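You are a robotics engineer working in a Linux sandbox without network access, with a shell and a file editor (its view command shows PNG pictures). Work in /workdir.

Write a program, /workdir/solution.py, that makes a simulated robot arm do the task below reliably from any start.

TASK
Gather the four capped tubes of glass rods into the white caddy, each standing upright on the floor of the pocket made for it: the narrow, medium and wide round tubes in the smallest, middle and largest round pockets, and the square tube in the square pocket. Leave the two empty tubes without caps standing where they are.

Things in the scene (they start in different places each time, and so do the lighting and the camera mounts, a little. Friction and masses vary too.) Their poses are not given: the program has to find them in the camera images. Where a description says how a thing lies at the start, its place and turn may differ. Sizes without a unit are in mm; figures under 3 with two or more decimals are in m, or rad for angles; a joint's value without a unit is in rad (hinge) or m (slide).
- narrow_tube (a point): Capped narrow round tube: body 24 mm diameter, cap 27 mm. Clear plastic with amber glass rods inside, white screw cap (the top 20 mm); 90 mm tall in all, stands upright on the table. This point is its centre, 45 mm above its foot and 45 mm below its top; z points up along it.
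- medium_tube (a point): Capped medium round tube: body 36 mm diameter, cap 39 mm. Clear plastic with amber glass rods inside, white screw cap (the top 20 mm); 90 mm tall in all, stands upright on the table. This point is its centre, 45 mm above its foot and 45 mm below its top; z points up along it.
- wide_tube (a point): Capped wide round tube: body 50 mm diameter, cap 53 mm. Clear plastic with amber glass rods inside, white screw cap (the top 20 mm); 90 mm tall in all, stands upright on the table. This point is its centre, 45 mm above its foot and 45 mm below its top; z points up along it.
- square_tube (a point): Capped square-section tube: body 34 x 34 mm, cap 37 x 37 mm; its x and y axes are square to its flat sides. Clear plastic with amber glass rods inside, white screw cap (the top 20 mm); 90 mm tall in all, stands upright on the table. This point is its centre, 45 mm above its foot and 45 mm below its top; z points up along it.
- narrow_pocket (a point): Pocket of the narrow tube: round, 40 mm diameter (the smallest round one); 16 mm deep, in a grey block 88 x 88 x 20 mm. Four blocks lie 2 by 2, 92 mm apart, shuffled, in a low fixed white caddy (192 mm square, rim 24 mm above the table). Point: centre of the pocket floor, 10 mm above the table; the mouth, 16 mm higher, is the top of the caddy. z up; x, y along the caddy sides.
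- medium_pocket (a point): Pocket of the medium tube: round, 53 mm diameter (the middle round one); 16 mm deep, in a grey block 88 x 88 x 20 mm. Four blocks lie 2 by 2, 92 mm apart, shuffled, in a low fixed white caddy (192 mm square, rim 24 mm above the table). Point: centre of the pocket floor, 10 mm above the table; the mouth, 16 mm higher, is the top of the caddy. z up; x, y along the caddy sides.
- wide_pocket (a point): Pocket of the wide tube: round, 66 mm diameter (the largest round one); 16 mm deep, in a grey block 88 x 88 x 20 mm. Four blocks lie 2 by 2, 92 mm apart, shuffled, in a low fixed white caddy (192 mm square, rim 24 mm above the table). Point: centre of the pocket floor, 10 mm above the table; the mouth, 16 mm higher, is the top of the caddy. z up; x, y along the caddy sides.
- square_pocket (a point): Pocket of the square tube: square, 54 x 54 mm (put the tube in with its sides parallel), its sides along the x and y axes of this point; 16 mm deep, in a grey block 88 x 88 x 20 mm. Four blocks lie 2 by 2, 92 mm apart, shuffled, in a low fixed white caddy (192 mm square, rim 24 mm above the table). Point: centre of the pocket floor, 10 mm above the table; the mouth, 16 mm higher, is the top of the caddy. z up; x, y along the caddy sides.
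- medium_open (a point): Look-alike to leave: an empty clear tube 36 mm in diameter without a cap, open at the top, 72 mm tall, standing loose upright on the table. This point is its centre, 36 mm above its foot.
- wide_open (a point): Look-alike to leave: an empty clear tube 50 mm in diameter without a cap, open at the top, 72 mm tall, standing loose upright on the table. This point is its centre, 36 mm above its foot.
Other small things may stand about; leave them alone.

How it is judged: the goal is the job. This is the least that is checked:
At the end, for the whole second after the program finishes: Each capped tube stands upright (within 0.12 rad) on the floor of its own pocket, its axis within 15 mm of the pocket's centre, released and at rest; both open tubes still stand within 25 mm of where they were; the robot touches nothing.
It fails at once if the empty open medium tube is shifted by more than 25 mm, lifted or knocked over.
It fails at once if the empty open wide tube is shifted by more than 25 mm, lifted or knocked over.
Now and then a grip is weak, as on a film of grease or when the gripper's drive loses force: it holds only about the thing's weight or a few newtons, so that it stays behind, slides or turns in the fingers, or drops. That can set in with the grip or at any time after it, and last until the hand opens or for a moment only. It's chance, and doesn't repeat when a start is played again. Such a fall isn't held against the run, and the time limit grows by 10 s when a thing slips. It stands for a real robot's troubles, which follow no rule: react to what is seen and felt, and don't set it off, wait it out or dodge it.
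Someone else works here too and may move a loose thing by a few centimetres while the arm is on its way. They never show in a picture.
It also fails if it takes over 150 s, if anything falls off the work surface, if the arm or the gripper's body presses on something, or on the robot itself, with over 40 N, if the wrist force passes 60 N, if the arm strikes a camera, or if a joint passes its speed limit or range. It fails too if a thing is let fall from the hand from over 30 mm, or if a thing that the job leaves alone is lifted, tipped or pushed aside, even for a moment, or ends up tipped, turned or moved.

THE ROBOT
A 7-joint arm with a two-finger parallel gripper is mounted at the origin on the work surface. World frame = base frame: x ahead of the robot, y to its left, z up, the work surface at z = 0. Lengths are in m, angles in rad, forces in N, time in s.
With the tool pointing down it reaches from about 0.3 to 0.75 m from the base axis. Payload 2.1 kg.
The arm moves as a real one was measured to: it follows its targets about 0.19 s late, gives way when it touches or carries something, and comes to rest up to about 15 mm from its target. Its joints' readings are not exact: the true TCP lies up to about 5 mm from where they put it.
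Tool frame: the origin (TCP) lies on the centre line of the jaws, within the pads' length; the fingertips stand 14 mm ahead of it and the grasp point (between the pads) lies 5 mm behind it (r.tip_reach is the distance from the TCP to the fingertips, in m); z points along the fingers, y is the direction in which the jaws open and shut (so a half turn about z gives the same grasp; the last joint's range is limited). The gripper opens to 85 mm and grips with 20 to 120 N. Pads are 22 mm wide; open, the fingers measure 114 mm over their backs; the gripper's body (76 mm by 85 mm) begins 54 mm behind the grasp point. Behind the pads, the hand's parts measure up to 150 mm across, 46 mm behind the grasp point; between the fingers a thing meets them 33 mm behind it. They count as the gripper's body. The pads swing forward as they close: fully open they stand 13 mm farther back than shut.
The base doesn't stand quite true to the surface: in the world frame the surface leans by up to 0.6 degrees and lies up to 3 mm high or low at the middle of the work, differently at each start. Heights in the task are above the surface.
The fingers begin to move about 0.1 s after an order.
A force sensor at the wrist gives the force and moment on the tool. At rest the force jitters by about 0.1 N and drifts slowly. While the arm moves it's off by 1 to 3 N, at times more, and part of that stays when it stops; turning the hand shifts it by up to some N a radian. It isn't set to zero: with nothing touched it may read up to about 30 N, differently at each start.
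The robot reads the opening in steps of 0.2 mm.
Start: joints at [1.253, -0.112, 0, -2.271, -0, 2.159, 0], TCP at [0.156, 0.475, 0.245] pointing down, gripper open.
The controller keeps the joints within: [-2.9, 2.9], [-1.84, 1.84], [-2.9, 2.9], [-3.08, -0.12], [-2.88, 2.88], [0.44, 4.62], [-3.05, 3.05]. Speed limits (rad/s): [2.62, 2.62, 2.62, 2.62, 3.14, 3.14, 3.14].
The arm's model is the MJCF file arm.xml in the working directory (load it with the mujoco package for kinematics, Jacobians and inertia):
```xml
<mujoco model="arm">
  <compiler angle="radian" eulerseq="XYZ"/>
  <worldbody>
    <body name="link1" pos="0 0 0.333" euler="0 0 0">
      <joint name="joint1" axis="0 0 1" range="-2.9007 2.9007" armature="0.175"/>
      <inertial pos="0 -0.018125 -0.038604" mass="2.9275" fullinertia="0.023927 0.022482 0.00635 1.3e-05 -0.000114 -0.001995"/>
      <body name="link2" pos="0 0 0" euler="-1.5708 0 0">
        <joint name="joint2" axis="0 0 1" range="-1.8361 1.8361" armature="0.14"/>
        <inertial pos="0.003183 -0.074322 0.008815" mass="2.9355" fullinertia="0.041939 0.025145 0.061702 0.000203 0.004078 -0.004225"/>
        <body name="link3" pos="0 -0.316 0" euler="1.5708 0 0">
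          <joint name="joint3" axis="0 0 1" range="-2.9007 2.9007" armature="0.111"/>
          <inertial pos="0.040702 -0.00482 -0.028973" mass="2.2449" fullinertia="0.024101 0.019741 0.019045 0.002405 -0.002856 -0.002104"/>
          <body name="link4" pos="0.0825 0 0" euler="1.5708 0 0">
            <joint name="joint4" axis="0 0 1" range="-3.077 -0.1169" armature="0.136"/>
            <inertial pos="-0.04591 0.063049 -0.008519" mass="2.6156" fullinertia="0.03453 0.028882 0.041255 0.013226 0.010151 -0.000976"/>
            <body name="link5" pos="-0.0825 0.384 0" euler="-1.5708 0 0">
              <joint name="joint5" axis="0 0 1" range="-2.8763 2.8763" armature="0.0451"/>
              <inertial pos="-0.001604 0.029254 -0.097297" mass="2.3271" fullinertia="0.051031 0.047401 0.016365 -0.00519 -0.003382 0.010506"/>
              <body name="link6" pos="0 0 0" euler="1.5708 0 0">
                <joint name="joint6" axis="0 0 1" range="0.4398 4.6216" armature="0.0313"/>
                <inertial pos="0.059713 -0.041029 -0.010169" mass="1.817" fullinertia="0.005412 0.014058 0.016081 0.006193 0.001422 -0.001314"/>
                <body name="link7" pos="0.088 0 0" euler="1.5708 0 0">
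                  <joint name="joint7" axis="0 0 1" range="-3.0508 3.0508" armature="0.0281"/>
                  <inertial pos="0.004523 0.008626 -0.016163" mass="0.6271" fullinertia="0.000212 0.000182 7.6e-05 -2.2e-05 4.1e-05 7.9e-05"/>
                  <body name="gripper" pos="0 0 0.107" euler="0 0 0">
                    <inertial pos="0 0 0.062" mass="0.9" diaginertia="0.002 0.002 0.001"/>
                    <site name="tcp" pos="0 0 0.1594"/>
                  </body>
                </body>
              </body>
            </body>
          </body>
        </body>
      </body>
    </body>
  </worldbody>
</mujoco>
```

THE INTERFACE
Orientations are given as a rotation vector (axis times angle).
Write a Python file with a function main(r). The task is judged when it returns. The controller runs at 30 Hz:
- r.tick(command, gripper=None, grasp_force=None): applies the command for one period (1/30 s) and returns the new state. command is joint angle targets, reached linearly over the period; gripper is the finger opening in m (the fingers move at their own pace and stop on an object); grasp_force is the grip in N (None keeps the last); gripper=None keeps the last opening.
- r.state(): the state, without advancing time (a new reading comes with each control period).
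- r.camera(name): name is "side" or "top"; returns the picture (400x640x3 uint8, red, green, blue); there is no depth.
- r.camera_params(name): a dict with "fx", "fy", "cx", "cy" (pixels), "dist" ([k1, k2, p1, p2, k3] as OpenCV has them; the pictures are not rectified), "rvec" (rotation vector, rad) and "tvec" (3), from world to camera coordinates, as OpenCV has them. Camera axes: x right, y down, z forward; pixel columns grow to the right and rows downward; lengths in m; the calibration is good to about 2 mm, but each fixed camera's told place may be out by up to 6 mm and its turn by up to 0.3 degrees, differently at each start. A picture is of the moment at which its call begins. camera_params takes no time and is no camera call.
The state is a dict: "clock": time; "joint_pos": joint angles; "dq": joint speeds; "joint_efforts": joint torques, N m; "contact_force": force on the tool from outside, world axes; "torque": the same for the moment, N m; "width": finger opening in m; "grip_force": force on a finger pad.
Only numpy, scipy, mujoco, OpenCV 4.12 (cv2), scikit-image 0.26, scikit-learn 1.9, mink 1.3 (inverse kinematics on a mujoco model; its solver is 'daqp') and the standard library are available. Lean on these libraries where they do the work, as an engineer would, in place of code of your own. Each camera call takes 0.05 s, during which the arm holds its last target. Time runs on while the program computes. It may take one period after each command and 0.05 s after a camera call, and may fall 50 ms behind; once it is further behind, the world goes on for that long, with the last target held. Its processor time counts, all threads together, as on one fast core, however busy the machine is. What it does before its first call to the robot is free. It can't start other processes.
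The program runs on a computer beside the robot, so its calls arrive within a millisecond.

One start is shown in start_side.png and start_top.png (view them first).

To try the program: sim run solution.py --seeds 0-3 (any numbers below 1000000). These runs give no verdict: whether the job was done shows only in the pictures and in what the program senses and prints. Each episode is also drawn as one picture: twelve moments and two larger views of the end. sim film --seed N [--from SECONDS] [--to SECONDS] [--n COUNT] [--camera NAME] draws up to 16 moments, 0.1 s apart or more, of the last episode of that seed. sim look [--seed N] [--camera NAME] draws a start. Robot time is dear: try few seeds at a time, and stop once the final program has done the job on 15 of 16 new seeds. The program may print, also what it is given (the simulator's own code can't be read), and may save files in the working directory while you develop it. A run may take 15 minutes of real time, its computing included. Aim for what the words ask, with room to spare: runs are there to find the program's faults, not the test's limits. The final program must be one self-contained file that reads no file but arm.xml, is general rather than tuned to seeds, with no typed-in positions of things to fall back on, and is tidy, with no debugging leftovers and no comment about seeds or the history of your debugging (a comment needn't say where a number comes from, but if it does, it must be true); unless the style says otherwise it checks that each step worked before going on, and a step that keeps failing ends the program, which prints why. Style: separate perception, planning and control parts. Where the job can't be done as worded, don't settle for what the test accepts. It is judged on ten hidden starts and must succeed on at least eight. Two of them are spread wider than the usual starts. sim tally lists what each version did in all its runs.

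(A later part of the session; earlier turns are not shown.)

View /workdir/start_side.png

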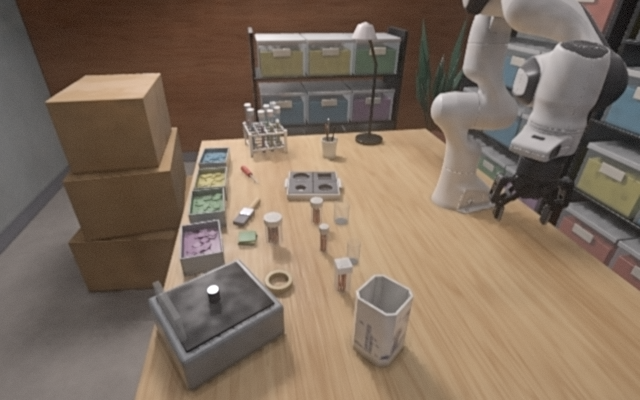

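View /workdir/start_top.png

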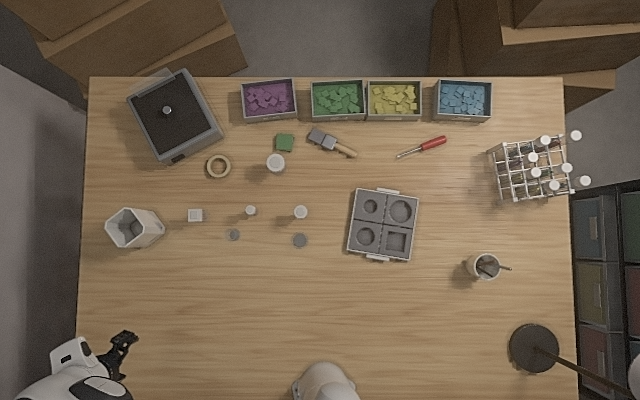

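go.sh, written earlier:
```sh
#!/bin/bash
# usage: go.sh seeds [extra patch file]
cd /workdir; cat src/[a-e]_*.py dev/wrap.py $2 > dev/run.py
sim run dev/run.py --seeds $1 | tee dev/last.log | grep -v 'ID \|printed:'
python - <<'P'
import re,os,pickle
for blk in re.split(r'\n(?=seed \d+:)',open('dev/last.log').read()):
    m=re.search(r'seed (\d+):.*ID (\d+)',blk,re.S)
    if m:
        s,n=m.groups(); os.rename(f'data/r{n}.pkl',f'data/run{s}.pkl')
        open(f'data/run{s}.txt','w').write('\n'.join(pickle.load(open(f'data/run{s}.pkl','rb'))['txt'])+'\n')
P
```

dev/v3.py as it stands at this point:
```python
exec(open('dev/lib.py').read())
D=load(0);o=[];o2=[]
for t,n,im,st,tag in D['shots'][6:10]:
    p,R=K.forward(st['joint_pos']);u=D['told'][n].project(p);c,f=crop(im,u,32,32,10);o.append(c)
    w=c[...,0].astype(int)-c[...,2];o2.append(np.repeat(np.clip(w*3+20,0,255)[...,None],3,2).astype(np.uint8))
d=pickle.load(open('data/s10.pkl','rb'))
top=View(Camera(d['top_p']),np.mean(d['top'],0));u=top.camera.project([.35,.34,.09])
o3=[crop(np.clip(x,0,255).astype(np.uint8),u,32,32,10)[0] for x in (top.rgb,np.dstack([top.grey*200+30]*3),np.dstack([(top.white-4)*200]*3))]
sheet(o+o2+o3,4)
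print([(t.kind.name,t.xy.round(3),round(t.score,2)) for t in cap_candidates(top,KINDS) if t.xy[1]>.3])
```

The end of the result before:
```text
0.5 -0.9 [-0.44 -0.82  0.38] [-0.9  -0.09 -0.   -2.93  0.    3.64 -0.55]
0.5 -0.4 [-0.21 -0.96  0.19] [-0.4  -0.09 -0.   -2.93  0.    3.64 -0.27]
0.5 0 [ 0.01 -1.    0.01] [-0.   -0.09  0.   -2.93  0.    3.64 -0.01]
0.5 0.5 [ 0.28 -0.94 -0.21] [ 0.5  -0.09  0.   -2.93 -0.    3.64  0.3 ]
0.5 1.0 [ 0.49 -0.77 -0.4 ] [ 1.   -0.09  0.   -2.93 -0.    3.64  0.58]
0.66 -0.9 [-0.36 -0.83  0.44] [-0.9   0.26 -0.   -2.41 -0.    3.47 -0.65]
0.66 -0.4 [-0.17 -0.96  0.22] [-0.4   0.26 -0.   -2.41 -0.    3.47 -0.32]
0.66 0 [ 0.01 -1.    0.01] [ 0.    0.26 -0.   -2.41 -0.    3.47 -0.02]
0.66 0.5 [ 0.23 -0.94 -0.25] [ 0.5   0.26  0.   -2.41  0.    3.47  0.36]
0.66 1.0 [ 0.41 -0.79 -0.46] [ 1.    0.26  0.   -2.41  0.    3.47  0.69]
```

```bash
cd /workdir; time dev/go.sh 0-7; for s in 0 1 2 3 4 5 6 7; do echo == $s; grep -v 'cand\|None\|caddy' data/run$s.txt | sed 's/array//g' | cut -c1-200; done
```

```text
seed 0: ran (59.63 s, 1.13 s of it while the program computed)
  peaks (forces smoothed over 0.04 s; joint_speed as a share of its limit): {'wrist_N': 8.05, 'joint_speed': 0.63}
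seed 1: ran (62.26 s, 1.46 s of it while the program computed)
  peaks (forces smoothed over 0.04 s; joint_speed as a share of its limit): {'wrist_N': 7.43, 'joint_speed': 0.63}
seed 2: ran (91.4 s, 1.45 s of it while the program computed)
  peaks (forces smoothed over 0.04 s; joint_speed as a share of its limit): {'wrist_N': 5.97, 'joint_speed': 0.63}; upsets: ['tube_narrow was moved 19 mm at 3.1 s']
seed 3: ran (33.71 s, 1.96 s of it while the program computed)
  peaks (forces smoothed over 0.04 s; joint_speed as a share of its limit): {'wrist_N': 3.23, 'joint_speed': 0.59}; upsets: ['tube_narrow was moved 25 mm at 2.8 s']
seed 4: ran (67.44 s, 1.31 s of it while the program computed)
  peaks (forces smoothed over 0.04 s; joint_speed as a share of its limit): {'wrist_N': 6.75, 'joint_speed': 0.64}
seed 5: ran (60.48 s, 1.18 s of it while the program computed)
  peaks (forces smoothed over 0.04 s; joint_speed as a share of its limit): {'wrist_N': 8.08, 'joint_speed': 0.63}
seed 6: ran (62.16 s, 1.19 s of it while the program computed)
  peaks (forces smoothed over 0.04 s; joint_speed as a share of its limit): {'wrist_N': 6.37, 'joint_speed': 0.63}
seed 7: ran (69.11 s, 1.24 s of it while the program computed)
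  peaks (forces smoothed over 0.04 s; joint_speed as a share of its limit): {'wrist_N': 6.97, 'joint_speed': 0.64}
seed 0 drawn, picture: /workdir/pics/film_43_0.png
seed 1 drawn, picture: /workdir/pics/film_43_1.png
seed 2 drawn, picture: /workdir/pics/film_43_2.png
seed 3 drawn, picture: /workdir/pics/film_43_3.png
seed 4 drawn, picture: /workdir/pics/film_43_4.png
seed 5 drawn, picture: /workdir/pics/film_43_5.png
seed 6 drawn, picture: /workdir/pics/film_43_6.png
seed 7 drawn, picture: /workdir/pics/film_43_7.png
8 run
== 0
  2.73 tip top 0.88 [ 0.2 -0.2]
  2.78 tip side 0.96 [0.8 0.2]
  4.00 tip top 0.94 [-0.5  0.2]
  4.05 tip side 0.95 [1.2 1.2]
  4.05 calib [ 0.4 -0.9  2.7 -0.1 -0.3 -3.3  3.7  2.7  1.5  2.5  1.7  1.1  3.2  0.1  2.4] [-0.3 -0.1  0.4  0.2  0.3 -0.2 -0.3 -0.5 -0.2 -0.1  0.6 -0.  -0.6 -0.1  0.1  0.5]
  6.50 look {'narrow': ([147.7, 188.2]), 'medium': ([ 15.1, 233.7]), 'wide': ([-64.5, 523.2]), 'square': ([ -2.2, 510.5])}
  8.25 hover square 1.58 0.06 0.9 [0.  0.1]
  9.58 at grip [ 0.1  0.4 -2.2] [  3.4   7.7 -13.1]
 10.03 gripped 0.03663 39.8252534866333 [  3.2   7.5 -13.7]
 10.87 lifted 0.045 0.03663 39.843347668647766 [  3.    7.7 -13.4]
 16.38 above [ 0.7 -0. ] 0.03663 39.84444737434387 [  4.    8.1 -13.7]
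 17.97 contact -3.0 [ 0.4 -0.1] 0.03663 [ 3.   8.7 -7.5]
 18.02 tilt [ 0.2 -0. ]
 20.92 look {'narrow': ([147.9, 188.2]), 'medium': ([ 15.6, 233.8]), 'wide': ([-64.6, 523.2]), 'square': ([-0.2,  0.3])}
 22.81 hover medium -1.57 0.06 0.89 [0.3 0.1]
 24.71 at grip [ 1.1 -0.3 -0.5] [  3.6   4.1 -12.8]
 25.19 gripped 0.037925 40.089865922927856 [  3.8   3.9 -13.6]
 26.02 lifted 0.045 0.037925 40.1110053062439 [  4.    3.9 -13. ]
 28.38 above [ 0.5 -1. ] 0.037925 40.11832594871521 [  3.8   4.2 -13.4]
 29.76 contact -0.4 [-0.3 -0.6] 0.037925 [  3.3   4.4 -10.2]
 29.81 tilt [ 0.2 -0.1]
 32.41 look {'narrow': ([147.9, 188.2]), 'medium': ([0.7, 0.8]), 'wide': ([-64.6, 523. ]), 'square': ([-0.2,  0.3])}
 34.48 hover wide 1.57 0.156 0.97 [0. 0.]
 35.74 at grip [ 0.3  0.1 -2.3] [  3.3   7.8 -12.9]
 36.23 gripped 0.051984999999999996 41.918848156929016 [  3.1   7.7 -14.2]
 37.06 lifted 0.045 0.051984999999999996 41.94508731365204 [  3.9   7.9 -14.4]
 42.27 above [0.6 0. ] 0.051984999999999996 41.95964455604553 [  3.6   8.  -14.5]
 43.86 contact -3.2 [0.1 0.4] 0.051984999999999996 [ 1.9  8.5 -7.7]
 43.91 tilt [0.2 0. ]
 46.88 look {'narrow': ([148. , 188.2]), 'medium': ([0.6, 0.7]), 'wide': ([2.7, 4.5]), 'square': ([-0.2,  0.3])}
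 48.73 hover narrow 1.57 0.043 0.92 [0. 0.]
 50.09 at grip [ 0.2  0.1 -2.3] [  3.6   7.9 -12.8]
 50.58 gripped 0.0259 39.22899842262268 [  3.4   7.9 -13. ]
 51.41 lifted 0.045 0.0259 39.26575541496277 [  3.6   8.1 -13.6]
 53.79 above [-1.1  0.1] 0.0259 39.27008628845215 [  3.4   7.6 -13.6]
 55.21 contact -1.6 [-0.7 -0.8] 0.0259 [ 2.4  7.7 -9.8]
 55.26 tilt [ 0.1 -0.1]
 58.23 look {'narrow': ([-0. , -2.2]), 'medium': ([0.7, 0.8]), 'wide': ([3.1, 4. ]), 'square': ([-0.4,  0.2])}
== 1
  3.03 tip top 0.92 [-2.5  3.5]
  3.08 tip side 0.91 [ 1.  -0.2]
  4.27 tip top 0.94 [-3.2  3.8]
  4.32 tip side 0.94 [1. 0.]
  4.32 calib [ 5.9 -5.3  5.1  2.2  2.2  0.2  1.6 -1.8 -1.4  0.7  2.1 -0.7  0.7  1.1 -0.6] [-0.1 -0.2  0.3  0.1  0.4 -0.3  0.1 -0.1  0.1 -0.1  0.3 -0.1 -0.7 -0.1 -0.4  0.2]
  6.71 look {'narrow': ([-94.8, 452.4]), 'medium': ([-168.6,  335.9]), 'wide': ([-109.9,  227.6]), 'square': ([-264.1,  367.4])}
  8.38 hover medium 1.4 0.025 0.92 [0.4 0.1]
 10.35 at grip [ 1.1  0.4 -0.2] [ 1.5 -7.5 -3.4]
 10.83 gripped 0.037925 40.09081542491913 [ 1.5 -7.2 -3.9]
 11.67 lifted 0.045 0.037925 40.11821508407593 [ 1.2 -7.3 -4.1]
 15.38 above [1.1 0. ] 0.037925 40.121058225631714 [ 1.6 -7.4 -4.1]
 16.90 contact -0.2 [-0.3  0.7] 0.037925 [-0.1 -6.9  1.5]
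 16.95 tilt [-0.   0.1]
 20.45 look {'narrow': ([-94.8, 452.3]), 'medium': ([1.2, 3.5]), 'wide': ([-109.9,  227.8]), 'square': ([-264.2,  367.6])}
 22.14 hover narrow 1.57 0.034 0.94 [0.4 0.1]
 23.38 at grip [ 0.4 -0.  -2.2] [ 1.3 -7.2 -3.1]
 23.86 gripped 0.0259 39.24815118312836 [ 1.9 -7.1 -3.8]
 24.69 lifted 0.045 0.0259 39.251307249069214 [ 1.7 -6.6 -4. ]
 28.88 above [ 0.5 -0.3] 0.02664 7.973628044128418 [ 1.8 -7.1 -3.5]
 30.52 contact -3.5 [-0.3  0.1] 0.0259 [-0.2 -6.3  2.8]
 30.57 tilt [0. 0.]
 33.77 look {'narrow': ([2. , 3.7]), 'medium': ([1.2, 3.5]), 'wide': ([-110. ,  227.6]), 'square': ([-264.5,  367.2])}
 35.23 hover square 0.37 0.054 0.88 [0.2 0.2]
 37.73 at grip [ 1.2 -0.4 -0.1] [ 0.2 -7.6 -3.5]
 38.17 gripped 0.03663 40.117172598838806 [ 0.1 -7.6 -4.4]
 39.01 lifted 0.045 0.03663 34.270148277282715 [ 0.1 -7.2 -4.2]
 43.56 above [ 0.8 -0.4] 0.03663 34.27720785140991 [-0.1 -7.3 -4.3]
 45.14 contact -3.1 [0.2 0.6] 0.03663 [-0.9 -7.1 -0.1]
 45.19 tilt [0.1 0.1]
 48.45 look {'narrow': ([2.2, 4.1]), 'medium': ([1.2, 3.5]), 'wide': ([-110.3,  227.5]), 'square': ([-1.6,  5.6])}
 50.28 hover wide -1.57 0.024 0.96 [0. 0.]
 52.12 at grip [ 1.1 -0.3  0.4] [-0.9 -5.7 -3.3]
 52.60 gripped 0.051984999999999996 42.00077533721924 [-0.5 -5.9 -4.6]
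 53.43 lifted 0.045 0.051984999999999996 42.14493155479431 [-0.9 -5.5 -4.5]
 56.25 above [-0.8  0.4] 0.051984999999999996 42.14189529418945 [-0.7 -5.6 -5. ]
 57.77 contact -0.2 [-0.5 -0.6] 0.051984999999999996 [-2.  -4.5  1.8]
 57.82 tilt [ 0.1 -0.1]
 60.85 look {'narrow': ([1.8, 3.5]), 'medium': ([1.2, 3.5]), 'wide': ([0.9, 1.5]), 'square': ([-1.7,  5.6])}
== 2
  2.80 tip top 0.93 [ 0.2 -0.5]
  2.85 tip side 0.96 [-1.5  2.5]
  4.17 tip top 0.95 [-0.5 -0.2]
  4.22 tip side 0.96 [-1.   1.5]
  4.22 calib [-0.  -0.1  1.4  0.2 -1.8 -1.1 -0.9 -0.4  5.1  1.1 -1.   1.   1.9 -4.4 -0.6] [-0.2 -0.3  0.6 -0.3  0.4 -0.4  0.3  0.4 -0.4 -0.1 -0.4  0.4 -0.3 -0.   0.3 -0.4]
  6.62 look {'narrow': ([ 42.6, 366.1]), 'medium': ([110.3, 520.9]), 'wide': ([-137.2,  414.2]), 'square': ([ 11.2, 372.5])}
  8.62 hover narrow -1.57 0.023 0.89 [ 0.  -0.1]
 11.12 at grip [ 0.8 -1.1  0. ] [ -1.1  -2.8 -11.2]
 11.60 gripped 0.0259 39.25612986087799 [ -1.2  -2.9 -11.6]
 12.43 lifted 0.045 0.0259 39.26519751548767 [ -1.   -2.3 -11.4]
 17.35 above [-0.8 -0.5] 0.0259 39.277748465538025 [ -1.3  -2.4 -11.8]
 18.87 contact -1.7 [-0.5 -0.4] 0.0259 [-2.6 -2.3 -5.9]
 18.92 tilt [ 0.  -0.1]
 21.65 look {'narrow': ([-0.4,  4.7]), 'medium': ([110.2, 520.8]), 'wide': ([-137.4,  414.3]), 'square': ([ 11.2, 372.3])}
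 24.03 hover medium 1.57 0.052 0.95 [0. 0.]
 25.17 at grip [-0.1 -0.1 -2.2] [ -0.1  -2.7 -11.1]
 25.65 gripped 0.037925 40.10057866573334 [ -0.2  -2.8 -11.1]
 27.55 lifted 0.12 0.037925 40.13110935688019 [ -0.4  -2.9 -11.9]
 34.33 above [ 0.4 -1.1] 0.037925 40.153650641441345 [ -0.   -2.9 -11.9]
 35.95 contact -4.5 [-0.5 -0.4] 0.037925 [-1.4 -2.4 -6.9]
 36.00 tilt [-0. -0.]
 39.33 look {'narrow': ([-0.6,  4.6]), 'medium': ([ 2.7, -1.4]), 'wide': ([-137.3,  414.1]), 'square': ([ 11.1, 372.4])}
 41.31 hover square -0.56 0.018 0.7 [-0.4  0.4]
 43.17 at grip [ 1.  -0.5  0.2] [ -1.3  -3.2 -10.9]
 43.66 gripped 0.036445 40.054707527160645 [ -1.1  -3.1 -12. ]
 45.56 lifted 0.12 0.036445 40.04834175109863 [ -1.1  -3.  -12.2]
 50.77 above [ 0.4 -0.5] 0.036445 46.607553362846375 [ -0.9  -3.  -12.5]
 52.12 contact 1.4 [ 0.3 -0.1] 0.036445 [-1.2 -2.5 -8. ]
 52.17 tilt [ 0.1 -0.1]
 55.02 look {'narrow': ([-0.5,  4.5]), 'medium': ([ 2.7, -1.4]), 'wide': ([-137.6,  414.3]), 'square': ([2.1, 5.7])}
 56.88 hover wide 1.57 0.093 0.93 [0. 0.]
 58.14 at grip [ 0.7  0.3 -1.4] [ -0.2  -2.3 -11.2]
 58.62 gripped 0.051984999999999996 42.20951557159424 [ -0.2  -2.4 -12.3]
 60.52 lifted 0.12 0.0 0.0 [ -0.5  -2.8 -11.1]
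 66.64 above [ 0.3 -0.7] 0.0 0.0 [ -0.1  -2.4 -11.2]
 68.54 tilt [-0.2  0. ]
 72.18 look {'narrow': ([-0.4,  4.7]), 'medium': ([ 2.9, -1.6]), 'wide': ([-135. ,  415.4]), 'square': ([2.3, 5.6])}
 74.03 hover wide 1.57 0.091 0.93 [0. 0.]
 75.87 at grip [0.9 0.5 0.6] [ -0.5  -2.9 -10.8]
 76.35 gripped 0.051984999999999996 42.02149987220764 [ -0.2  -2.7 -12.6]
 78.25 lifted 0.12 0.051984999999999996 42.24119782447815 [ -0.2  -2.7 -13.6]
 85.27 above [ 0.9 -0.8] 0.051984999999999996 42.218926548957825 [  0.1  -2.4 -13.2]
 86.68 contact -1.7 [-0.4  0.5] 0.051984999999999996 [ -0.5  -2.5 -10.4]
 86.73 tilt [-0.1  0. ]
 89.97 look {'narrow': ([-0.5,  4.6]), 'medium': ([ 2.7, -1.4]), 'wide': ([2.5, 2.9]), 'square': ([2. , 5.7])}
== 3
  2.96 tip top 0.95 [2.  1.5]
  3.01 tip side 0.96 [ 0.8 -1. ]
  4.26 tip top 0.93 [1. 2.]
  4.31 tip side 0.97 [ 1.2 -1. ]
  4.31 calib [ 3.1  2.2  2.4 -1.9 -0.1  0.9  1.3  2.7 -0.2 -0.8  1.3 -3.2 -1.1 -2.5 -3.7] [-0.2 -0.3  0.7  0.1  0.5 -0.8  0.3  0.3 -0.6  0.2  0.  -0.  -0.6 -0.3 -0.  -0.2]
  6.75 look {'narrow': ([148.5, 290.8]), 'medium': ([-189.2,  648.7]), 'wide': ([-147.9,  112. ]), 'square': ([ 24.5, 500.4])}
  8.70 hover medium 1.57 0.132 0.82 [1.1 1.2]
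  8.70 moved
 10.72 look {'narrow': ([148.4, 290.7]), 'medium': ([-189.4,  648.8]), 'wide': ([-147.9,  112. ]), 'square': ([ 24.2, 500. ])}
 12.62 hover medium 1.57 0.132 0.82 [1.1 1.3]
 12.62 moved
 14.73 look {'narrow': ([148.4, 290.7]), 'medium': ([-189.2,  648.7]), 'wide': ([-147.8,  112.2]), 'square': ([ 23.9, 500.1])}
 16.66 hover medium 1.57 0.132 0.81 [1.1 1.4]
 16.66 moved
 18.65 look {'narrow': ([148.4, 290.8]), 'medium': ([-189.2,  648.7]), 'wide': ([-147.8,  111.9]), 'square': ([ 23.7, 499.9])}
 20.54 hover medium 1.57 0.132 0.82 [1.  1.4]
 20.54 moved
 22.62 look {'narrow': ([148.4, 290.8]), 'medium': ([-189.3,  648.7]), 'wide': ([-147.8,  112.2]), 'square': ([ 24.4, 500.3])}
 24.52 hover medium 1.57 0.132 0.81 [1.  1.7]
 24.52 moved
 26.61 look {'narrow': ([148.5, 290.7]), 'medium': ([-189.4,  648.8]), 'wide': ([-147.8,  112.2]), 'square': ([ 23.9, 499.8])}
 28.52 hover medium 1.57 0.132 0.82 [1.2 1.4]
 28.52 moved
 30.52 look {'narrow': ([148.4, 290.7]), 'medium': ([-189.3,  648.9]), 'wide': ([-147.9,  112.1]), 'square': ([ 23.8, 500. ])}
 32.41 hover medium 1.57 0.132 0.81 [1.1 1.6]
 32.41 moved
== 4
  2.71 tip top 0.92 [0.8 3. ]
  2.76 tip side 0.95 [0.8 1.5]
  3.84 tip top 0.91 [-0.8  3.5]
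  3.89 tip side 0.96 [0.2 1.5]
  3.89 calib [ 4.7 -0.1  5.3  0.4  2.8 -3.8  2.8 -0.6  3.2  1.5  1.8  2.3  0.4  3.3  2.3] [-0.5 -0.2  0.  -0.   0.4 -0.2  0.1 -0.1  0.2  0.3 -0.2 -0.   0.3  0.2 -0.5 -0.4]
  6.28 look {'narrow': ([-136.9,  622.5]), 'medium': ([-15.6, 698.4]), 'wide': ([ 50.9, 274.8]), 'square': ([100.1, 465.9])}
  8.49 hover medium 1.57 0.077 0.98 [0.1 0.1]
  9.82 at grip [ 0.1  0.2 -2.3] [-8.5 -1.4 -2.7]
 10.31 gripped 0.037925 40.10596811771393 [-8.6 -0.7 -3.6]
 11.14 lifted 0.045 0.037925 40.128799080848694 [-8.7 -0.7 -3.3]
 17.23 above [-0.1 -0.6] 0.037925 40.13855159282684 [-8.9 -0.9 -3.5]
 18.74 contact 0.5 [-0.7 -0.1] 0.037925 [-10.3   0.    3. ]
 18.79 tilt [-0.1  0. ]
 22.15 look {'narrow': ([-137. ,  622.5]), 'medium': ([2.8, 2.8]), 'wide': ([ 50.6, 275. ]), 'square': ([100.1, 466. ])}
 23.57 hover narrow 1.57 0.127 0.98 [0. 0.]
 25.57 at grip [ 1.2 -0.3 -0. ] [-9.  -1.4 -3. ]
 26.05 gripped 0.0259 39.24456596374512 [-8.8 -0.7 -3.3]
 26.88 lifted 0.045 0.0259 39.26567494869232 [-8.9 -0.5 -3.1]
 33.13 above [-0.  -1.1] 0.0259 39.276015758514404 [-9.  -0.8 -3.5]
 34.52 contact 1.2 [-0.5 -0. ] 0.0259 [-9.4 -0.5  0.6]
 34.57 tilt [-0. -0.]
 38.08 look {'narrow': ([-0.9,  2.8]), 'medium': ([3. , 2.7]), 'wide': ([ 50.8, 274.2]), 'square': ([ 97.1, 466.3])}
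 40.17 hover wide 0.87 0.022 0.89 [0.6 0. ]
 42.67 at grip [ 1.1 -0.8  0.1] [-9.  -0.7 -2.6]
 43.15 gripped 0.051984999999999996 41.91555440425873 [-8.8 -0.4 -4.1]
 43.98 lifted 0.045 0.051984999999999996 41.95239186286926 [-8.5 -0.4 -4.5]
 46.67 above [0.2 0. ] 0.051984999999999996 41.96644842624664 [-9.3 -0.4 -4.1]
 47.95 contact 1.3 [-0.4  0.8] 0.051984999999999996 [-9.   0.3 -2.2]
 48.00 tilt [-0.   0.1]
 51.32 look {'narrow': ([-0.9,  2.6]), 'medium': ([3. , 2.7]), 'wide': ([-1.2,  3.4]), 'square': ([100. , 465.7])}
 53.42 hover square 0.04 0.04 0.91 [0.4 0.2]
 55.92 at grip [ 1.3 -0.5  0.4] [-9.   0.6 -2.9]
 56.40 gripped 0.036445 41.07364118099213 [-8.9  0.6 -3.2]
 57.23 lifted 0.045 0.036445 41.014174818992615 [-9.1  0.4 -3.1]
 61.62 above [ 0.6 -0.2] 0.036445 40.95955789089203 [-8.9  0.3 -3.7]
 63.03 contact 1.6 [-0.3  0.3] 0.036445 [-10.1   1.    2.4]
 63.08 tilt [0.1 0.1]
 66.04 look {'narrow': ([0. , 3.3]), 'medium': ([2.9, 2.7]), 'wide': ([-1.2,  3.5]), 'square': ([-3.2,  5.6])}
== 5
  2.78 tip top 0.89 [0.8 1.5]
  2.83 tip side 0.87 [ 0.5 -0.8]
  3.92 tip top 0.93 [-0.2  2.5]
  3.97 tip side 0.94 [0.8 0.8]
  3.97 calib [ 3.4 -0.   3.1 -0.2  0.9 -2.7  2.2  5.4  1.1  2.3  2.4  0.1  1.1  1.1 -0.2] [-0.3 -0.1  0.4  0.5  0.4 -0.7  0.1 -0.5 -1.1  0.   0.3  0.2 -0.1 -0.1 -0.  -0.2]
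  6.42 look {'narrow': ([ -7.4, 376.5]), 'medium': ([ -0.1, 350.8]), 'wide': ([196. , 297.8]), 'square': ([ 19. , 372.3])}
  8.18 hover square 0.53 0.03 0.79 [0.8 0.4]
  9.84 at grip [1.2 0.1 0. ] [ 2.5 -9.3 -1.6]
 10.32 gripped 0.036445 40.698559284210205 [ 2.6 -9.2 -3. ]
 11.16 lifted 0.045 0.036445 40.70623219013214 [ 3.  -9.1 -2.8]
 14.54 above [ 0.4 -0.6] 0.036445 40.83564877510071 [ 2.8 -9.5 -2.8]
 16.09 contact -2.1 [ 0.1 -0.2] 0.036445 [ 1.6 -9.2  3.2]
 16.14 tilt [ 0.1 -0. ]
 19.09 look {'narrow': ([ -7.4, 376.5]), 'medium': ([  0.1, 350.9]), 'wide': ([196.1, 297.9]), 'square': ([-0.8,  6.5])}
 21.12 hover wide -1.57 0.069 0.91 [0.1 0.1]
 23.62 at grip [ 0.8 -1.   0. ] [  2.2 -10.6  -1.9]
 24.10 gripped 0.051984999999999996 42.00896501541138 [  2.5 -10.9  -3.4]
 24.93 lifted 0.045 0.051984999999999996 42.144933342933655 [  2.9 -10.8  -3.9]
 28.35 above [ 0.  -0.7] 0.051984999999999996 42.12985396385193 [  2.5 -10.5  -4.1]
 29.87 contact -2.5 [-0.1  0.1] 0.051984999999999996 [  1.1 -10.2   1.5]
 29.92 tilt [ 0.2 -0.1]
 32.58 look {'narrow': ([ -7.5, 376.5]), 'medium': ([ -0.6, 353.3]), 'wide': ([2.1, 3.3]), 'square': ([-0.9,  6.5])}
 34.38 hover narrow 1.05 0.022 0.92 [-0.1  0.1]
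 35.58 at grip [ 0.2 -0.2 -2.2] [ 1.7 -9.3 -1.6]
 36.07 gripped 0.0259 39.244290590286255 [ 2.1 -8.9 -1.7]
 36.90 lifted 0.045 0.0259 39.26384747028351 [ 1.7 -9.3 -2.6]
 40.45 above [ 0.1 -0.5] 0.0259 39.27074074745178 [ 1.8 -9.5 -2.1]
 42.00 contact -4.3 [-0.5 -0.1] 0.0259 [ 1.1 -9.   1.6]
 42.05 tilt [0.1 0. ]
 45.05 look {'narrow': ([-2.6,  2. ]), 'medium': ([ -0.6, 353.3]), 'wide': ([2. , 3.3]), 'square': ([-1.7,  6.7])}
 46.62 hover medium 1.57 0.057 0.96 [0.1 0. ]
 48.59 at grip [ 1.1 -0.4 -0. ] [ 1.2 -9.7 -1.5]
 49.08 gripped 0.037925 40.11440813541412 [ 1.1 -9.3 -2.6]
 49.91 lifted 0.045 0.038665 9.14208322763443 [ 1.4 -9.5 -2.3]
 54.73 above [-1.1 -0.3] 0.037925 40.14923393726349 [ 1.  -9.4 -2.5]
 56.08 contact 3.4 [ 0.1 -0.5] 0.037925 [ 0.5 -9.   3.3]
 56.12 tilt [ 0.2 -0.1]
 59.17 look {'narrow': ([-2.2,  2.2]), 'medium': ([1.4, 3.7]), 'wide': ([2.1, 3.3]), 'square': ([-1.8,  6.7])}
== 6
  2.82 tip top 0.96 [1.5 3.2]
  2.87 tip side 0.93 [1.8 0.8]
  4.02 tip top 0.96 [0.5 3. ]
  4.07 tip side 0.95 [1.8 0.2]
  4.07 calib [ 5.1  1.5  3.1 -1.1  1.7  2.3  2.1 -1.1  0.8  0.3  1.2 -3.1  1.2  0.3  1.7] [-0.3 -0.4  0.3 -0.2  0.4 -0.2  0.2  0.2  0.1  0.1 -0.3 -0.   0.1 -0.  -0.7  0. ]
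  6.48 look {'narrow': ([-197.1,  555.9]), 'medium': ([-146.6,  213.5]), 'wide': ([-24.5, 325.3]), 'square': ([-75.9, 237.5])}
  8.47 hover narrow 1.57 0.094 0.96 [0.5 0.1]
  9.87 at grip [ 0.3  0.6 -1.9] [-4.5 10.3  1.1]
 10.35 gripped 0.0259 39.250041246414185 [-4.6 10.6  0.5]
 11.18 lifted 0.045 0.0259 39.26422476768494 [-3.9 10.3  0.8]
 16.40 above [ 0.3 -0.1] 0.0259 39.26680505275726 [-4.5 10.3  0.6]
 17.95 contact -2.0 [-0.1  0.2] 0.0259 [-5.7 10.8  5.9]
 18.00 tilt [0.  0.1]
 21.45 look {'narrow': ([2.8, 1.7]), 'medium': ([-146.5,  213.6]), 'wide': ([-24.5, 325.3]), 'square': ([-75.9, 237.6])}
 23.00 hover square -1.05 0.05 0.9 [-0.3 -0.1]
 25.20 at grip [ 0.7 -1.   0.2] [-3.9  8.5  1.4]
 25.68 gripped 0.036445 40.64058780670166 [-4.1  8.4  0.6]
 26.52 lifted 0.045 0.036445 40.65117537975311 [-3.9  8.1  0.5]
 29.37 above [-1.1 -0.3] 0.036445 40.733996629714966 [-5.1  8.3  0.3]
 30.88 contact -0.2 [-0.6 -0.4] 0.036445 [-6.1  8.8  6.5]
 30.93 tilt [ 0.1 -0. ]
 34.04 look {'narrow': ([2.9, 1.7]), 'medium': ([-146.4,  213.5]), 'wide': ([-24.5, 325.2]), 'square': ([2. , 4.2])}
 36.22 hover wide 1.57 0.026 0.97 [0.  0.1]
 37.55 at grip [ 0.1  0.1 -2.2] [-4.7 10.2  0.9]
 38.03 gripped 0.051984999999999996 41.875691413879395 [-4.2 10.3  0.3]
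 38.87 lifted 0.045 0.051984999999999996 41.90242409706116 [-4.1 10.6  0.3]
 43.52 above [0.4 0. ] 0.051984999999999996 41.90728425979614 [-4.1 10.4  0.2]
 44.90 contact -0.7 [-0.5  0.5] 0.051984999999999996 [-5.2 10.6  3.1]
 44.95 tilt [-0.   0.1]
 48.38 look {'narrow': ([2.8, 1.5]), 'medium': ([-146.4,  213.7]), 'wide': ([1.4, 3. ]), 'square': ([2., 4.])}
 50.26 hover medium -1.57 0.051 0.96 [0.5 0. ]
 52.12 at grip [ 1.1 -0.2 -0.1] [-4.6  8.6  1.1]
 52.61 gripped 0.037925 40.157126784324646 [-4.4  8.1  0. ]
 53.44 lifted 0.045 0.037925 40.03544569015503 [-4.3  8.5  0.5]
 56.12 above [-0.6 -0.4] 0.037925 38.05787980556488 [-4.9  8.6  0.1]
 57.71 contact -2.8 [-0.3 -0.6] 0.03811 [-5.7  8.4  4.7]
 57.76 tilt [ 0.1 -0.1]
 60.80 look {'narrow': ([2.9, 1.6]), 'medium': ([ 4.1, -0. ]), 'wide': ([1.4, 2.9]), 'square': ([2. , 4.2])}
== 7
  2.73 tip top 0.9 [1.  2.8]
  2.78 tip side 0.92 [0.5 0.8]
  3.83 tip top 0.96 [0.2 2.5]
  3.88 tip side 0.97 [-0.2 -0.5]
  3.94 calib [ 4.3  0.9  3.1 -0.7  0.6 -0.6  1.6 -2.3  0.2 -0.5  1.1  0.6  4.9 -4.7  2.1] [-0.2 -0.7  0.3 -0.5  0.3 -0.4  0.8  0.6 -0.3 -0.5 -0.5  0.1 -0.1  0.4  0.  -0. ]
  6.41 look {'narrow': ([-136.5,  385.1]), 'medium': ([-35.1, 436. ]), 'wide': ([142.8, 515.2]), 'square': ([-107.4,  557.2])}
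  7.94 hover narrow -0.87 0.024 0.9 [-0.4  0.3]
  9.21 at grip [ 0.4 -0.3 -2. ] [ 2.  -8.1  0.4]
  9.69 gripped 0.0259 39.16946232318878 [ 1.3 -7.8  1.5]
 10.53 lifted 0.045 0.0259 39.25260365009308 [ 1.6 -8.1  0.5]
 14.54 above [ 1.  -0.5] 0.0259 39.25721347332001 [ 1.4 -8.4  0. ]
 15.99 contact -2.5 [-0.1  0.1] 0.0259 [ 1.  -8.1  3.1]
 16.04 tilt [ 0.1 -0. ]
 19.43 look {'narrow': ([2.6, 4.6]), 'medium': ([-34.9, 436.3]), 'wide': ([142.8, 515.2]), 'square': ([-106.3,  556.6])}
 21.75 hover wide 1.57 0.05 0.93 [ 0.  -0.6]
 23.05 at grip [-0.2 -0.2 -2.3] [ 1.9 -7.2  0.7]
 23.53 gripped 0.051984999999999996 41.8770968914032 [ 1.9 -6.9 -0.8]
 24.37 lifted 0.045 0.051984999999999996 41.90337359905243 [ 2.1 -7.   0.2]
 29.98 above [ 0.3 -0.5] 0.051984999999999996 41.909299492836 [ 1.7 -7.  -0.5]
 31.43 contact -2.7 [-0.5 -0.2] 0.051984999999999996 [ 1.5 -6.8  2.8]
 31.48 tilt [-0.  0.]
 34.81 look {'narrow': ([2.4, 4.7]), 'medium': ([-35. , 436.3]), 'wide': ([3.7, 4.2]), 'square': ([-106.5,  557.7])}
 36.88 hover square -0.91 0.041 0.92 [-0.4  0. ]
 39.38 at grip [ 1.2 -0.4 -0. ] [ 1.6 -8.3  0.8]
 39.86 gripped 0.036445 40.40173530578613 [ 1.5 -8.5 -0.1]
 40.69 lifted 0.045 0.036445 40.395986437797546 [ 1.3 -8.4 -0.4]
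 47.94 above [1.  0.6] 0.036445 40.36652863025665 [ 1.7 -8.  -0.3]
 49.36 contact -1.7 [0.1 0.6] 0.036445 [ 2.1 -8.2  1.2]
 49.41 tilt [0.1 0.1]
 52.77 look {'narrow': ([2.6, 4.6]), 'medium': ([-35., 436.]), 'wide': ([3.5, 4.3]), 'square': ([0.8, 6.3])}
 54.67 hover medium 1.57 0.099 0.87 [-1.1  0.1]
 55.91 at grip [ 0.2  0.1 -2.1] [ 2.2 -7.7  0.9]
 56.39 gripped 0.037925 40.09509265422821 [ 2.1 -7.3  0.6]
 57.23 lifted 0.045 0.037925 40.127747654914856 [ 1.9 -7.5  0.3]
 62.94 above [ 0.4 -0.5] 0.037925 40.139824748039246 [ 2.  -7.4 -0. ]
 64.56 contact -2.9 [ 0.  -0.4] 0.037925 [ 0.3 -6.6  6.7]
 64.61 tilt [ 0.1 -0.1]
 67.71 look {'narrow': ([2.5, 4.7]), 'medium': ([2.1, 3. ]), 'wide': ([3.9, 4.1]), 'square': ([0.8, 6.4])}

real	7m48.499s
user	0m0.923s
sys	0m0.528s
```

```bash
cd /workdir; cat > dev/pool.py <<'E'
exec(open('dev/lib.py').read())
DBG=lambda *a:0
import re,os
def extract(s):
    D=load(s);sh=D['shots'];o=dict(told=D['told'],tips=[],caps=[],moves=[])
    top=View(D['told']['top'],np.mean([x[2] for x in sh[:3]],0));side=View(D['told']['side'],np.mean([x[2] for x in sh[3:6]],0))
    o['caps']=[(top.camera.project(t.top),t.side_pixel) for t in find_standing_tubes(top,side,find_caddy(top),7).values()]
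    for t,n,im,st,tag in sh[6:10]:
        u,sc=find_fingertips(View(D['told'][n],im),*K.forward(st['joint_pos']))
        if sc>.82:o['tips'].append((n,st['joint_pos'],u))
    looks=[]
    for i in range(10,len(sh)-3):
        if [x[1] for x in sh[i:i+4]]==['top','top','side','side']:
            v=[View(D['cam'][sh[j][1]],np.mean([sh[j][2],sh[j+1][2]],0)) for j in (i,i+2)]
            looks.append((sh[i][0],{k.name:v[0].camera.project(t.top) for k,t in find_standing_tubes(*v,D['C'],2.5).items()}))
    T=np.array([l['clock'] for l in D['log']]);Q=lambda t:D['log'][np.abs(T-t).argmin()]['joint_pos']
    for l in D['txt']:
        w=l.split();t=float(w[0])
        if w[1]=='hover':k=w[2]
        if w[1]=='gripped':tg=t
        if w[1]=='contact' and w[2]!='None':
            a=[x for x in looks if x[0]<tg][-1][1];b=[x for x in looks if x[0]>t][0][1]
            if k in b and abs(float(w[2]))<8:o['moves'].append((a[k],Q(tg),Q(t+.4),b[k]))
    return o
S=[]
for s in sys.argv[1:]:
    f=f'data/x{s}.pkl'
    if not os.path.exists(f):pickle.dump(extract(s),open(f,'wb'))
    S.append(pickle.load(open(f,'rb')))
spread=np.array(2*([.003]*3+[.0025]*3)+[.005,.005,.002])
def res1(o,x,dq,fb):
    y=x*spread;F=TableFrame(y[12:14],y[14]);C={n:o['told'][n].adjusted(y[i:i+3],y[i+3:i+6]).in_frame(F) for n,i in(('top',0),('side',6))}
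    def fk(q):p,R=K.forward(q+dq);return F.from_base(p),F.rotation.T@R
    e=[]
    for n,q,u in o['tips']:p,R=fk(q);e+=[(C[n].project(p+R@fb)-u)/.35]
    e+=[(C['side'].project(C['top'].unproject(a,.09))-b)/.4 for a,b in o['caps']];m=[]
    for a,qg,qr,b in o['moves']:
        p,R=fk(qg);l=R.T@(C['top'].unproject(a,.09)-.09*UP-p);l[1]=0;p,R=fk(qr);m.append((p+R@l-(C['top'].unproject(b,.1)-.09*UP))/[.001,.001,.002])
    return np.concatenate([x]+e+m),m
for name,gs,ps in(('none',1e-6,1e-6),('global',.01,1e-6),('perseed',1e-6,.005),('both',.01,.002)):
    n=len(S)
    def f(x):return np.concatenate([x[:10]]+[np.r_[x[25+22*i:32+22*i],res1(o,x[10+22*i:25+22*i],x[:7]*gs+x[25+22*i:32+22*i]*ps,x[7:10]*[.001,1e-6,.001])[0]] for i,o in enumerate(S)])
    sp=np.zeros((len(f(np.zeros(10+22*n))),10+22*n));sp[:,:10]=1;r=10
    for i,o in enumerate(S):k=7+len(res1(o,np.zeros(15),0,np.zeros(3))[0]);sp[r:r+k,10+22*i:32+22*i]=1;r+=k
    r=least_squares(f,np.zeros(10+22*n),loss='soft_l1',f_scale=2,jac_sparsity=sp,xtol=1e-4,max_nfev=25);x=r.x
    M=np.vstack([np.reshape(res1(o,x[10+22*i:25+22*i],x[:7]*gs+x[25+22*i:32+22*i]*ps,x[7:10]*[.001,1e-6,.001])[1],(-1,3)) for i,o in enumerate(S)])
    print(name,round(2*r.cost),(x[:7]*gs*1e3).round(1),x[7:10].round(1),M.mean(0).round(1),M.std(0).round(1),'cam mean',(x[10:].reshape(n,22).mean(0)[:15]*spread*1e3).round(1))
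    if name=='perseed':print((x[10:].reshape(n,22)[:,15:]*ps*1e3).round(1))
E
python dev/pool.py 0 1 2 4 5 6 7
cat > dev/slip.py <<'E'
exec(open('dev/lib.py').read())
for s,a,b in ((1,24,31),(2,58.3,60.6),(5,49,55)):
  D=load(s);print(s);last=None
  for l in D['log']:
    if a<l['clock']<b:
      k=(round(l['width']*1e3,1),round(l['grip_force']/2))
      if k!=last: print('  ',round(l['clock'],2),k[0],round(l['grip_force'],1),pose(D,l)[0].round(3),l['contact_force'].round(1))
      last=k
sheet(snaps(load(3))+snaps(load(1))[4:8]+snaps(load(5))[12:]+snaps(load(2))[12:]+[crop(x[2],load(3)['cam']['side'].project([.39,.41,.09]),64,72,3)[0] for x in load(3)['shots'][12:15]],8)
E
python dev/slip.py
```

View /workdir/pics/z.png

```text
none 288 [ 0.  0.  0. -0.  0. -0.  0.] [-2.4  0.  -0.3] [ 0.  -0.8 -0.2] [1.2 1.4 0.6] cam mean [ 1.5 -0.7  7.2  1.1  0.3 -0.5  0.5  1.3  0.9  0.7  1.2  0.6  3.5 -0.6 -1.5]
global 202 [ 1.  -4.   1.1 -9.   8.3  1.3 -1.6] [-0.8  0.  -0.8] [ 0.  -0.2 -0.2] [1.  1.2 0.6] cam mean [ 0.6 -1.2  1.5  0.7 -0.5 -1.7 -1.  -0.7  0.6  0.5  0.3  1.3  3.4  0.5 -1.2]
perseed 210 [ 0.  0.  0. -0.  0. -0. -0.] [-0.9  0.  -1.9] [-0.  -0.3 -0.2] [1.  1.1 0.6] cam mean [ 0.7 -0.9  2.1  0.7 -0.4 -1.2 -0.7 -0.4  0.4  0.3  0.4  1.3  3.3  0.8 -1.4]
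[[-0.2  3.1  2.5 -2.1  5.5 -1.7  0. ]
 [ 2.1 -0.6  2.1 -2.9  7.  -2.9  0. ]
 [ 1.7 -0.2  0.8 -3.   7.4 -1.9 -0.2]
 [-0.1  1.9 -0.7 -4.8  4.  -1.3  0. ]
 [-0.5 -1.6  0.2 -7.3  7.8 -1.   0. ]
 [ 0.5 -0.4  0.  -4.4 -0.1  0.6 -0.1]
 [ 0.2  2.2  3.9 -3.9  4.3 -2.3 -0.1]]
both 197 [ 1.4 -4.   0.8 -8.6  8.3  0.7 -1.6] [-0.9  0.  -0.9] [ 0.  -0.2 -0.2] [1.  1.1 0.6] cam mean [ 0.6 -1.2  1.5  0.7 -0.5 -1.6 -0.9 -0.7  0.6  0.4  0.3  1.4  3.4  0.5 -1.1]
1
   24.02 25.9 39.2 [0.505 0.24  0.069] [ 1.8 -6.6 -4.9]
   25.07 26.1 30.2 [0.503 0.238 0.116] [ 1.6 -6.9 -3.4]
   25.11 26.6 11.8 [0.504 0.237 0.115] [ 1.9 -6.8 -3.3]
   25.14 26.6 9.0 [0.505 0.237 0.115] [ 2.1 -6.6 -3.3]
   30.29 25.9 39.2 [ 0.598 -0.212  0.076] [ 1.  -6.6 -1.4]
   30.71 29.4 0.0 [ 0.598 -0.212  0.077] [ 1.1 -6.6 -3.5]
   30.74 34.2 0.0 [ 0.598 -0.212  0.077] [ 1.3 -6.5 -3.3]
   30.77 39.2 0.0 [ 0.598 -0.212  0.077] [ 1.1 -6.6 -3.1]
   30.81 44.2 0.0 [ 0.598 -0.212  0.077] [ 1.3 -6.8 -3.3]
   30.84 46.8 0.0 [ 0.598 -0.212  0.077] [ 1.7 -6.7 -3. ]
   30.88 47.0 0.0 [ 0.598 -0.212  0.077] [ 1.4 -6.7 -3.5]
2
   58.33 77.5 0.0 [0.464 0.232 0.069] [ -0.3  -2.7 -11.4]
   58.36 73.1 0.0 [0.464 0.232 0.069] [ -0.4  -2.7 -11.2]
   58.39 68.5 0.0 [0.464 0.232 0.069] [ -0.4  -2.7 -11.1]
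   58.42 63.8 0.0 [0.464 0.232 0.069] [ -0.3  -2.8 -11.2]
   58.46 59.0 0.5 [0.464 0.232 0.069] [ -2.2  -3.7 -10.3]
   58.49 54.0 0.5 [0.464 0.232 0.069] [ -1.9  -3.3 -10.1]
   58.52 52.0 42.0 [0.464 0.232 0.069] [  0.3  -2.4 -11.5]
   58.73 52.2 32.7 [0.464 0.232 0.069] [ -0.2  -2.5 -12.4]
   58.76 52.7 9.9 [0.464 0.232 0.069] [ -0.6  -2.5 -11.8]
   58.79 52.7 5.8 [0.464 0.232 0.069] [ -0.7  -2.2 -11.4]
   58.83 52.7 5.0 [0.464 0.232 0.069] [ -0.4  -2.2 -11.8]
   58.89 52.9 4.7 [0.464 0.232 0.07 ] [ -0.6  -2.4 -11.8]
   59.16 52.7 3.5 [0.464 0.232 0.084] [ -0.3  -2.2 -12.2]
   59.29 52.5 4.4 [0.464 0.232 0.098] [ -1.   -2.8 -10.7]
   59.33 52.0 4.3 [0.464 0.232 0.102] [ -0.4  -2.8 -11.9]
   59.36 47.2 0.0 [0.464 0.232 0.106] [ -0.6  -3.3 -11.2]
   59.39 42.2 0.0 [0.464 0.232 0.11 ] [ -1.3  -3.8 -11. ]
   59.42 36.8 0.0 [0.464 0.232 0.114] [ -1.   -3.8 -12.4]
   59.46 31.6 0.0 [0.464 0.232 0.118] [  0.2  -2.1 -11.2]
   59.49 26.3 0.0 [0.464 0.232 0.123] [ -0.7  -2.1 -11.3]
   59.52 20.9 0.0 [0.464 0.232 0.127] [ -0.8  -2.4 -10.3]
   59.56 15.5 0.0 [0.464 0.232 0.131] [ -0.6  -2.2 -10.6]
   59.59 10.2 0.0 [0.464 0.232 0.136] [  0.2  -3.2 -10.5]
   59.62 4.8 0.0 [0.464 0.232 0.14 ] [ -0.8  -3.3 -11.1]
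   59.66 0.7 0.0 [0.464 0.232 0.145] [  0.4  -3.4 -11.3]
   59.69 0.0 0.0 [0.463 0.232 0.149] [ -0.6  -3.5 -11.5]
5
   49.01 37.9 40.1 [0.456 0.25  0.071] [ 0.9 -9.5 -2.5]
   49.88 38.5 13.4 [0.456 0.25  0.119] [ 1.3 -9.7 -2. ]
   49.91 38.7 9.1 [0.456 0.25  0.119] [ 1.5 -9.3 -2.5]
   49.99 38.7 7.7 [0.454 0.249 0.117] [ 1.9 -9.2 -1.6]
   50.02 37.9 45.1 [0.454 0.249 0.117] [ 1.6 -9.4 -3.7]
   50.06 37.9 40.1 [0.453 0.249 0.116] [ 1.6 -9.3 -2.4]
```

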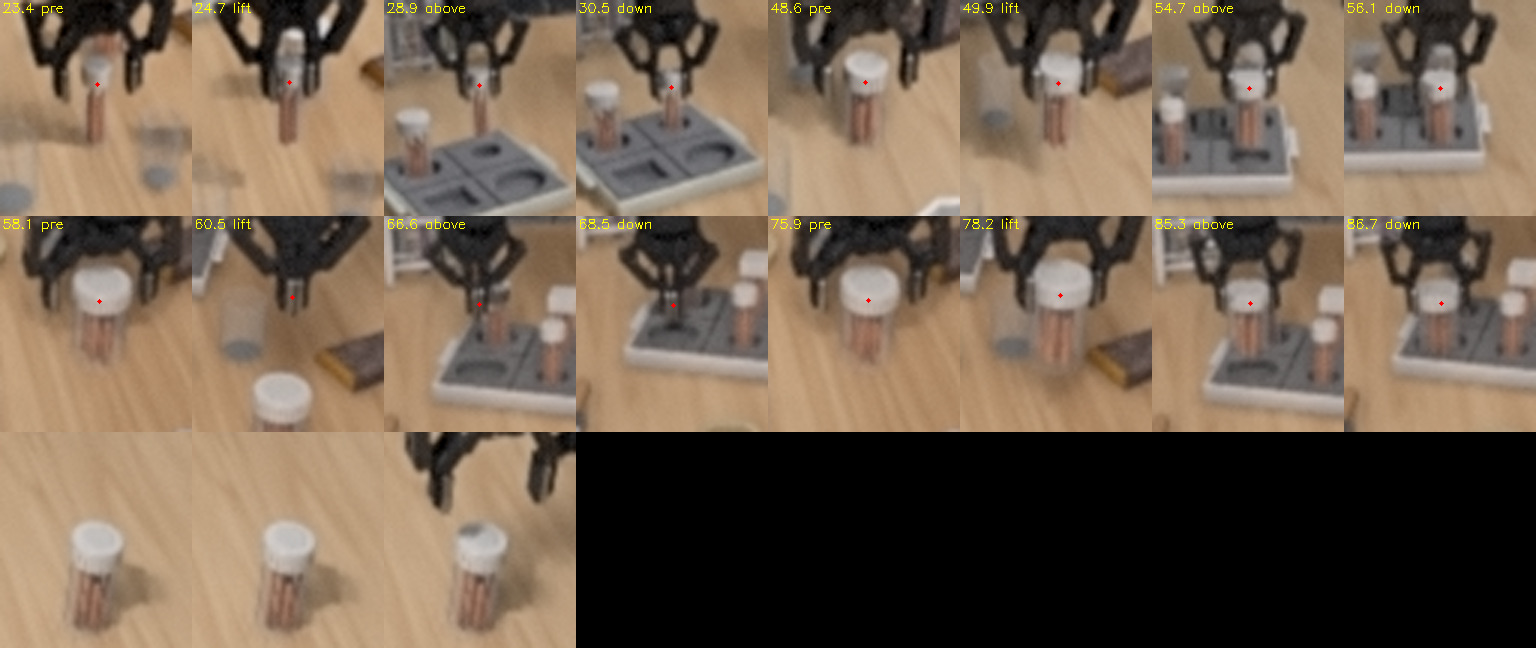

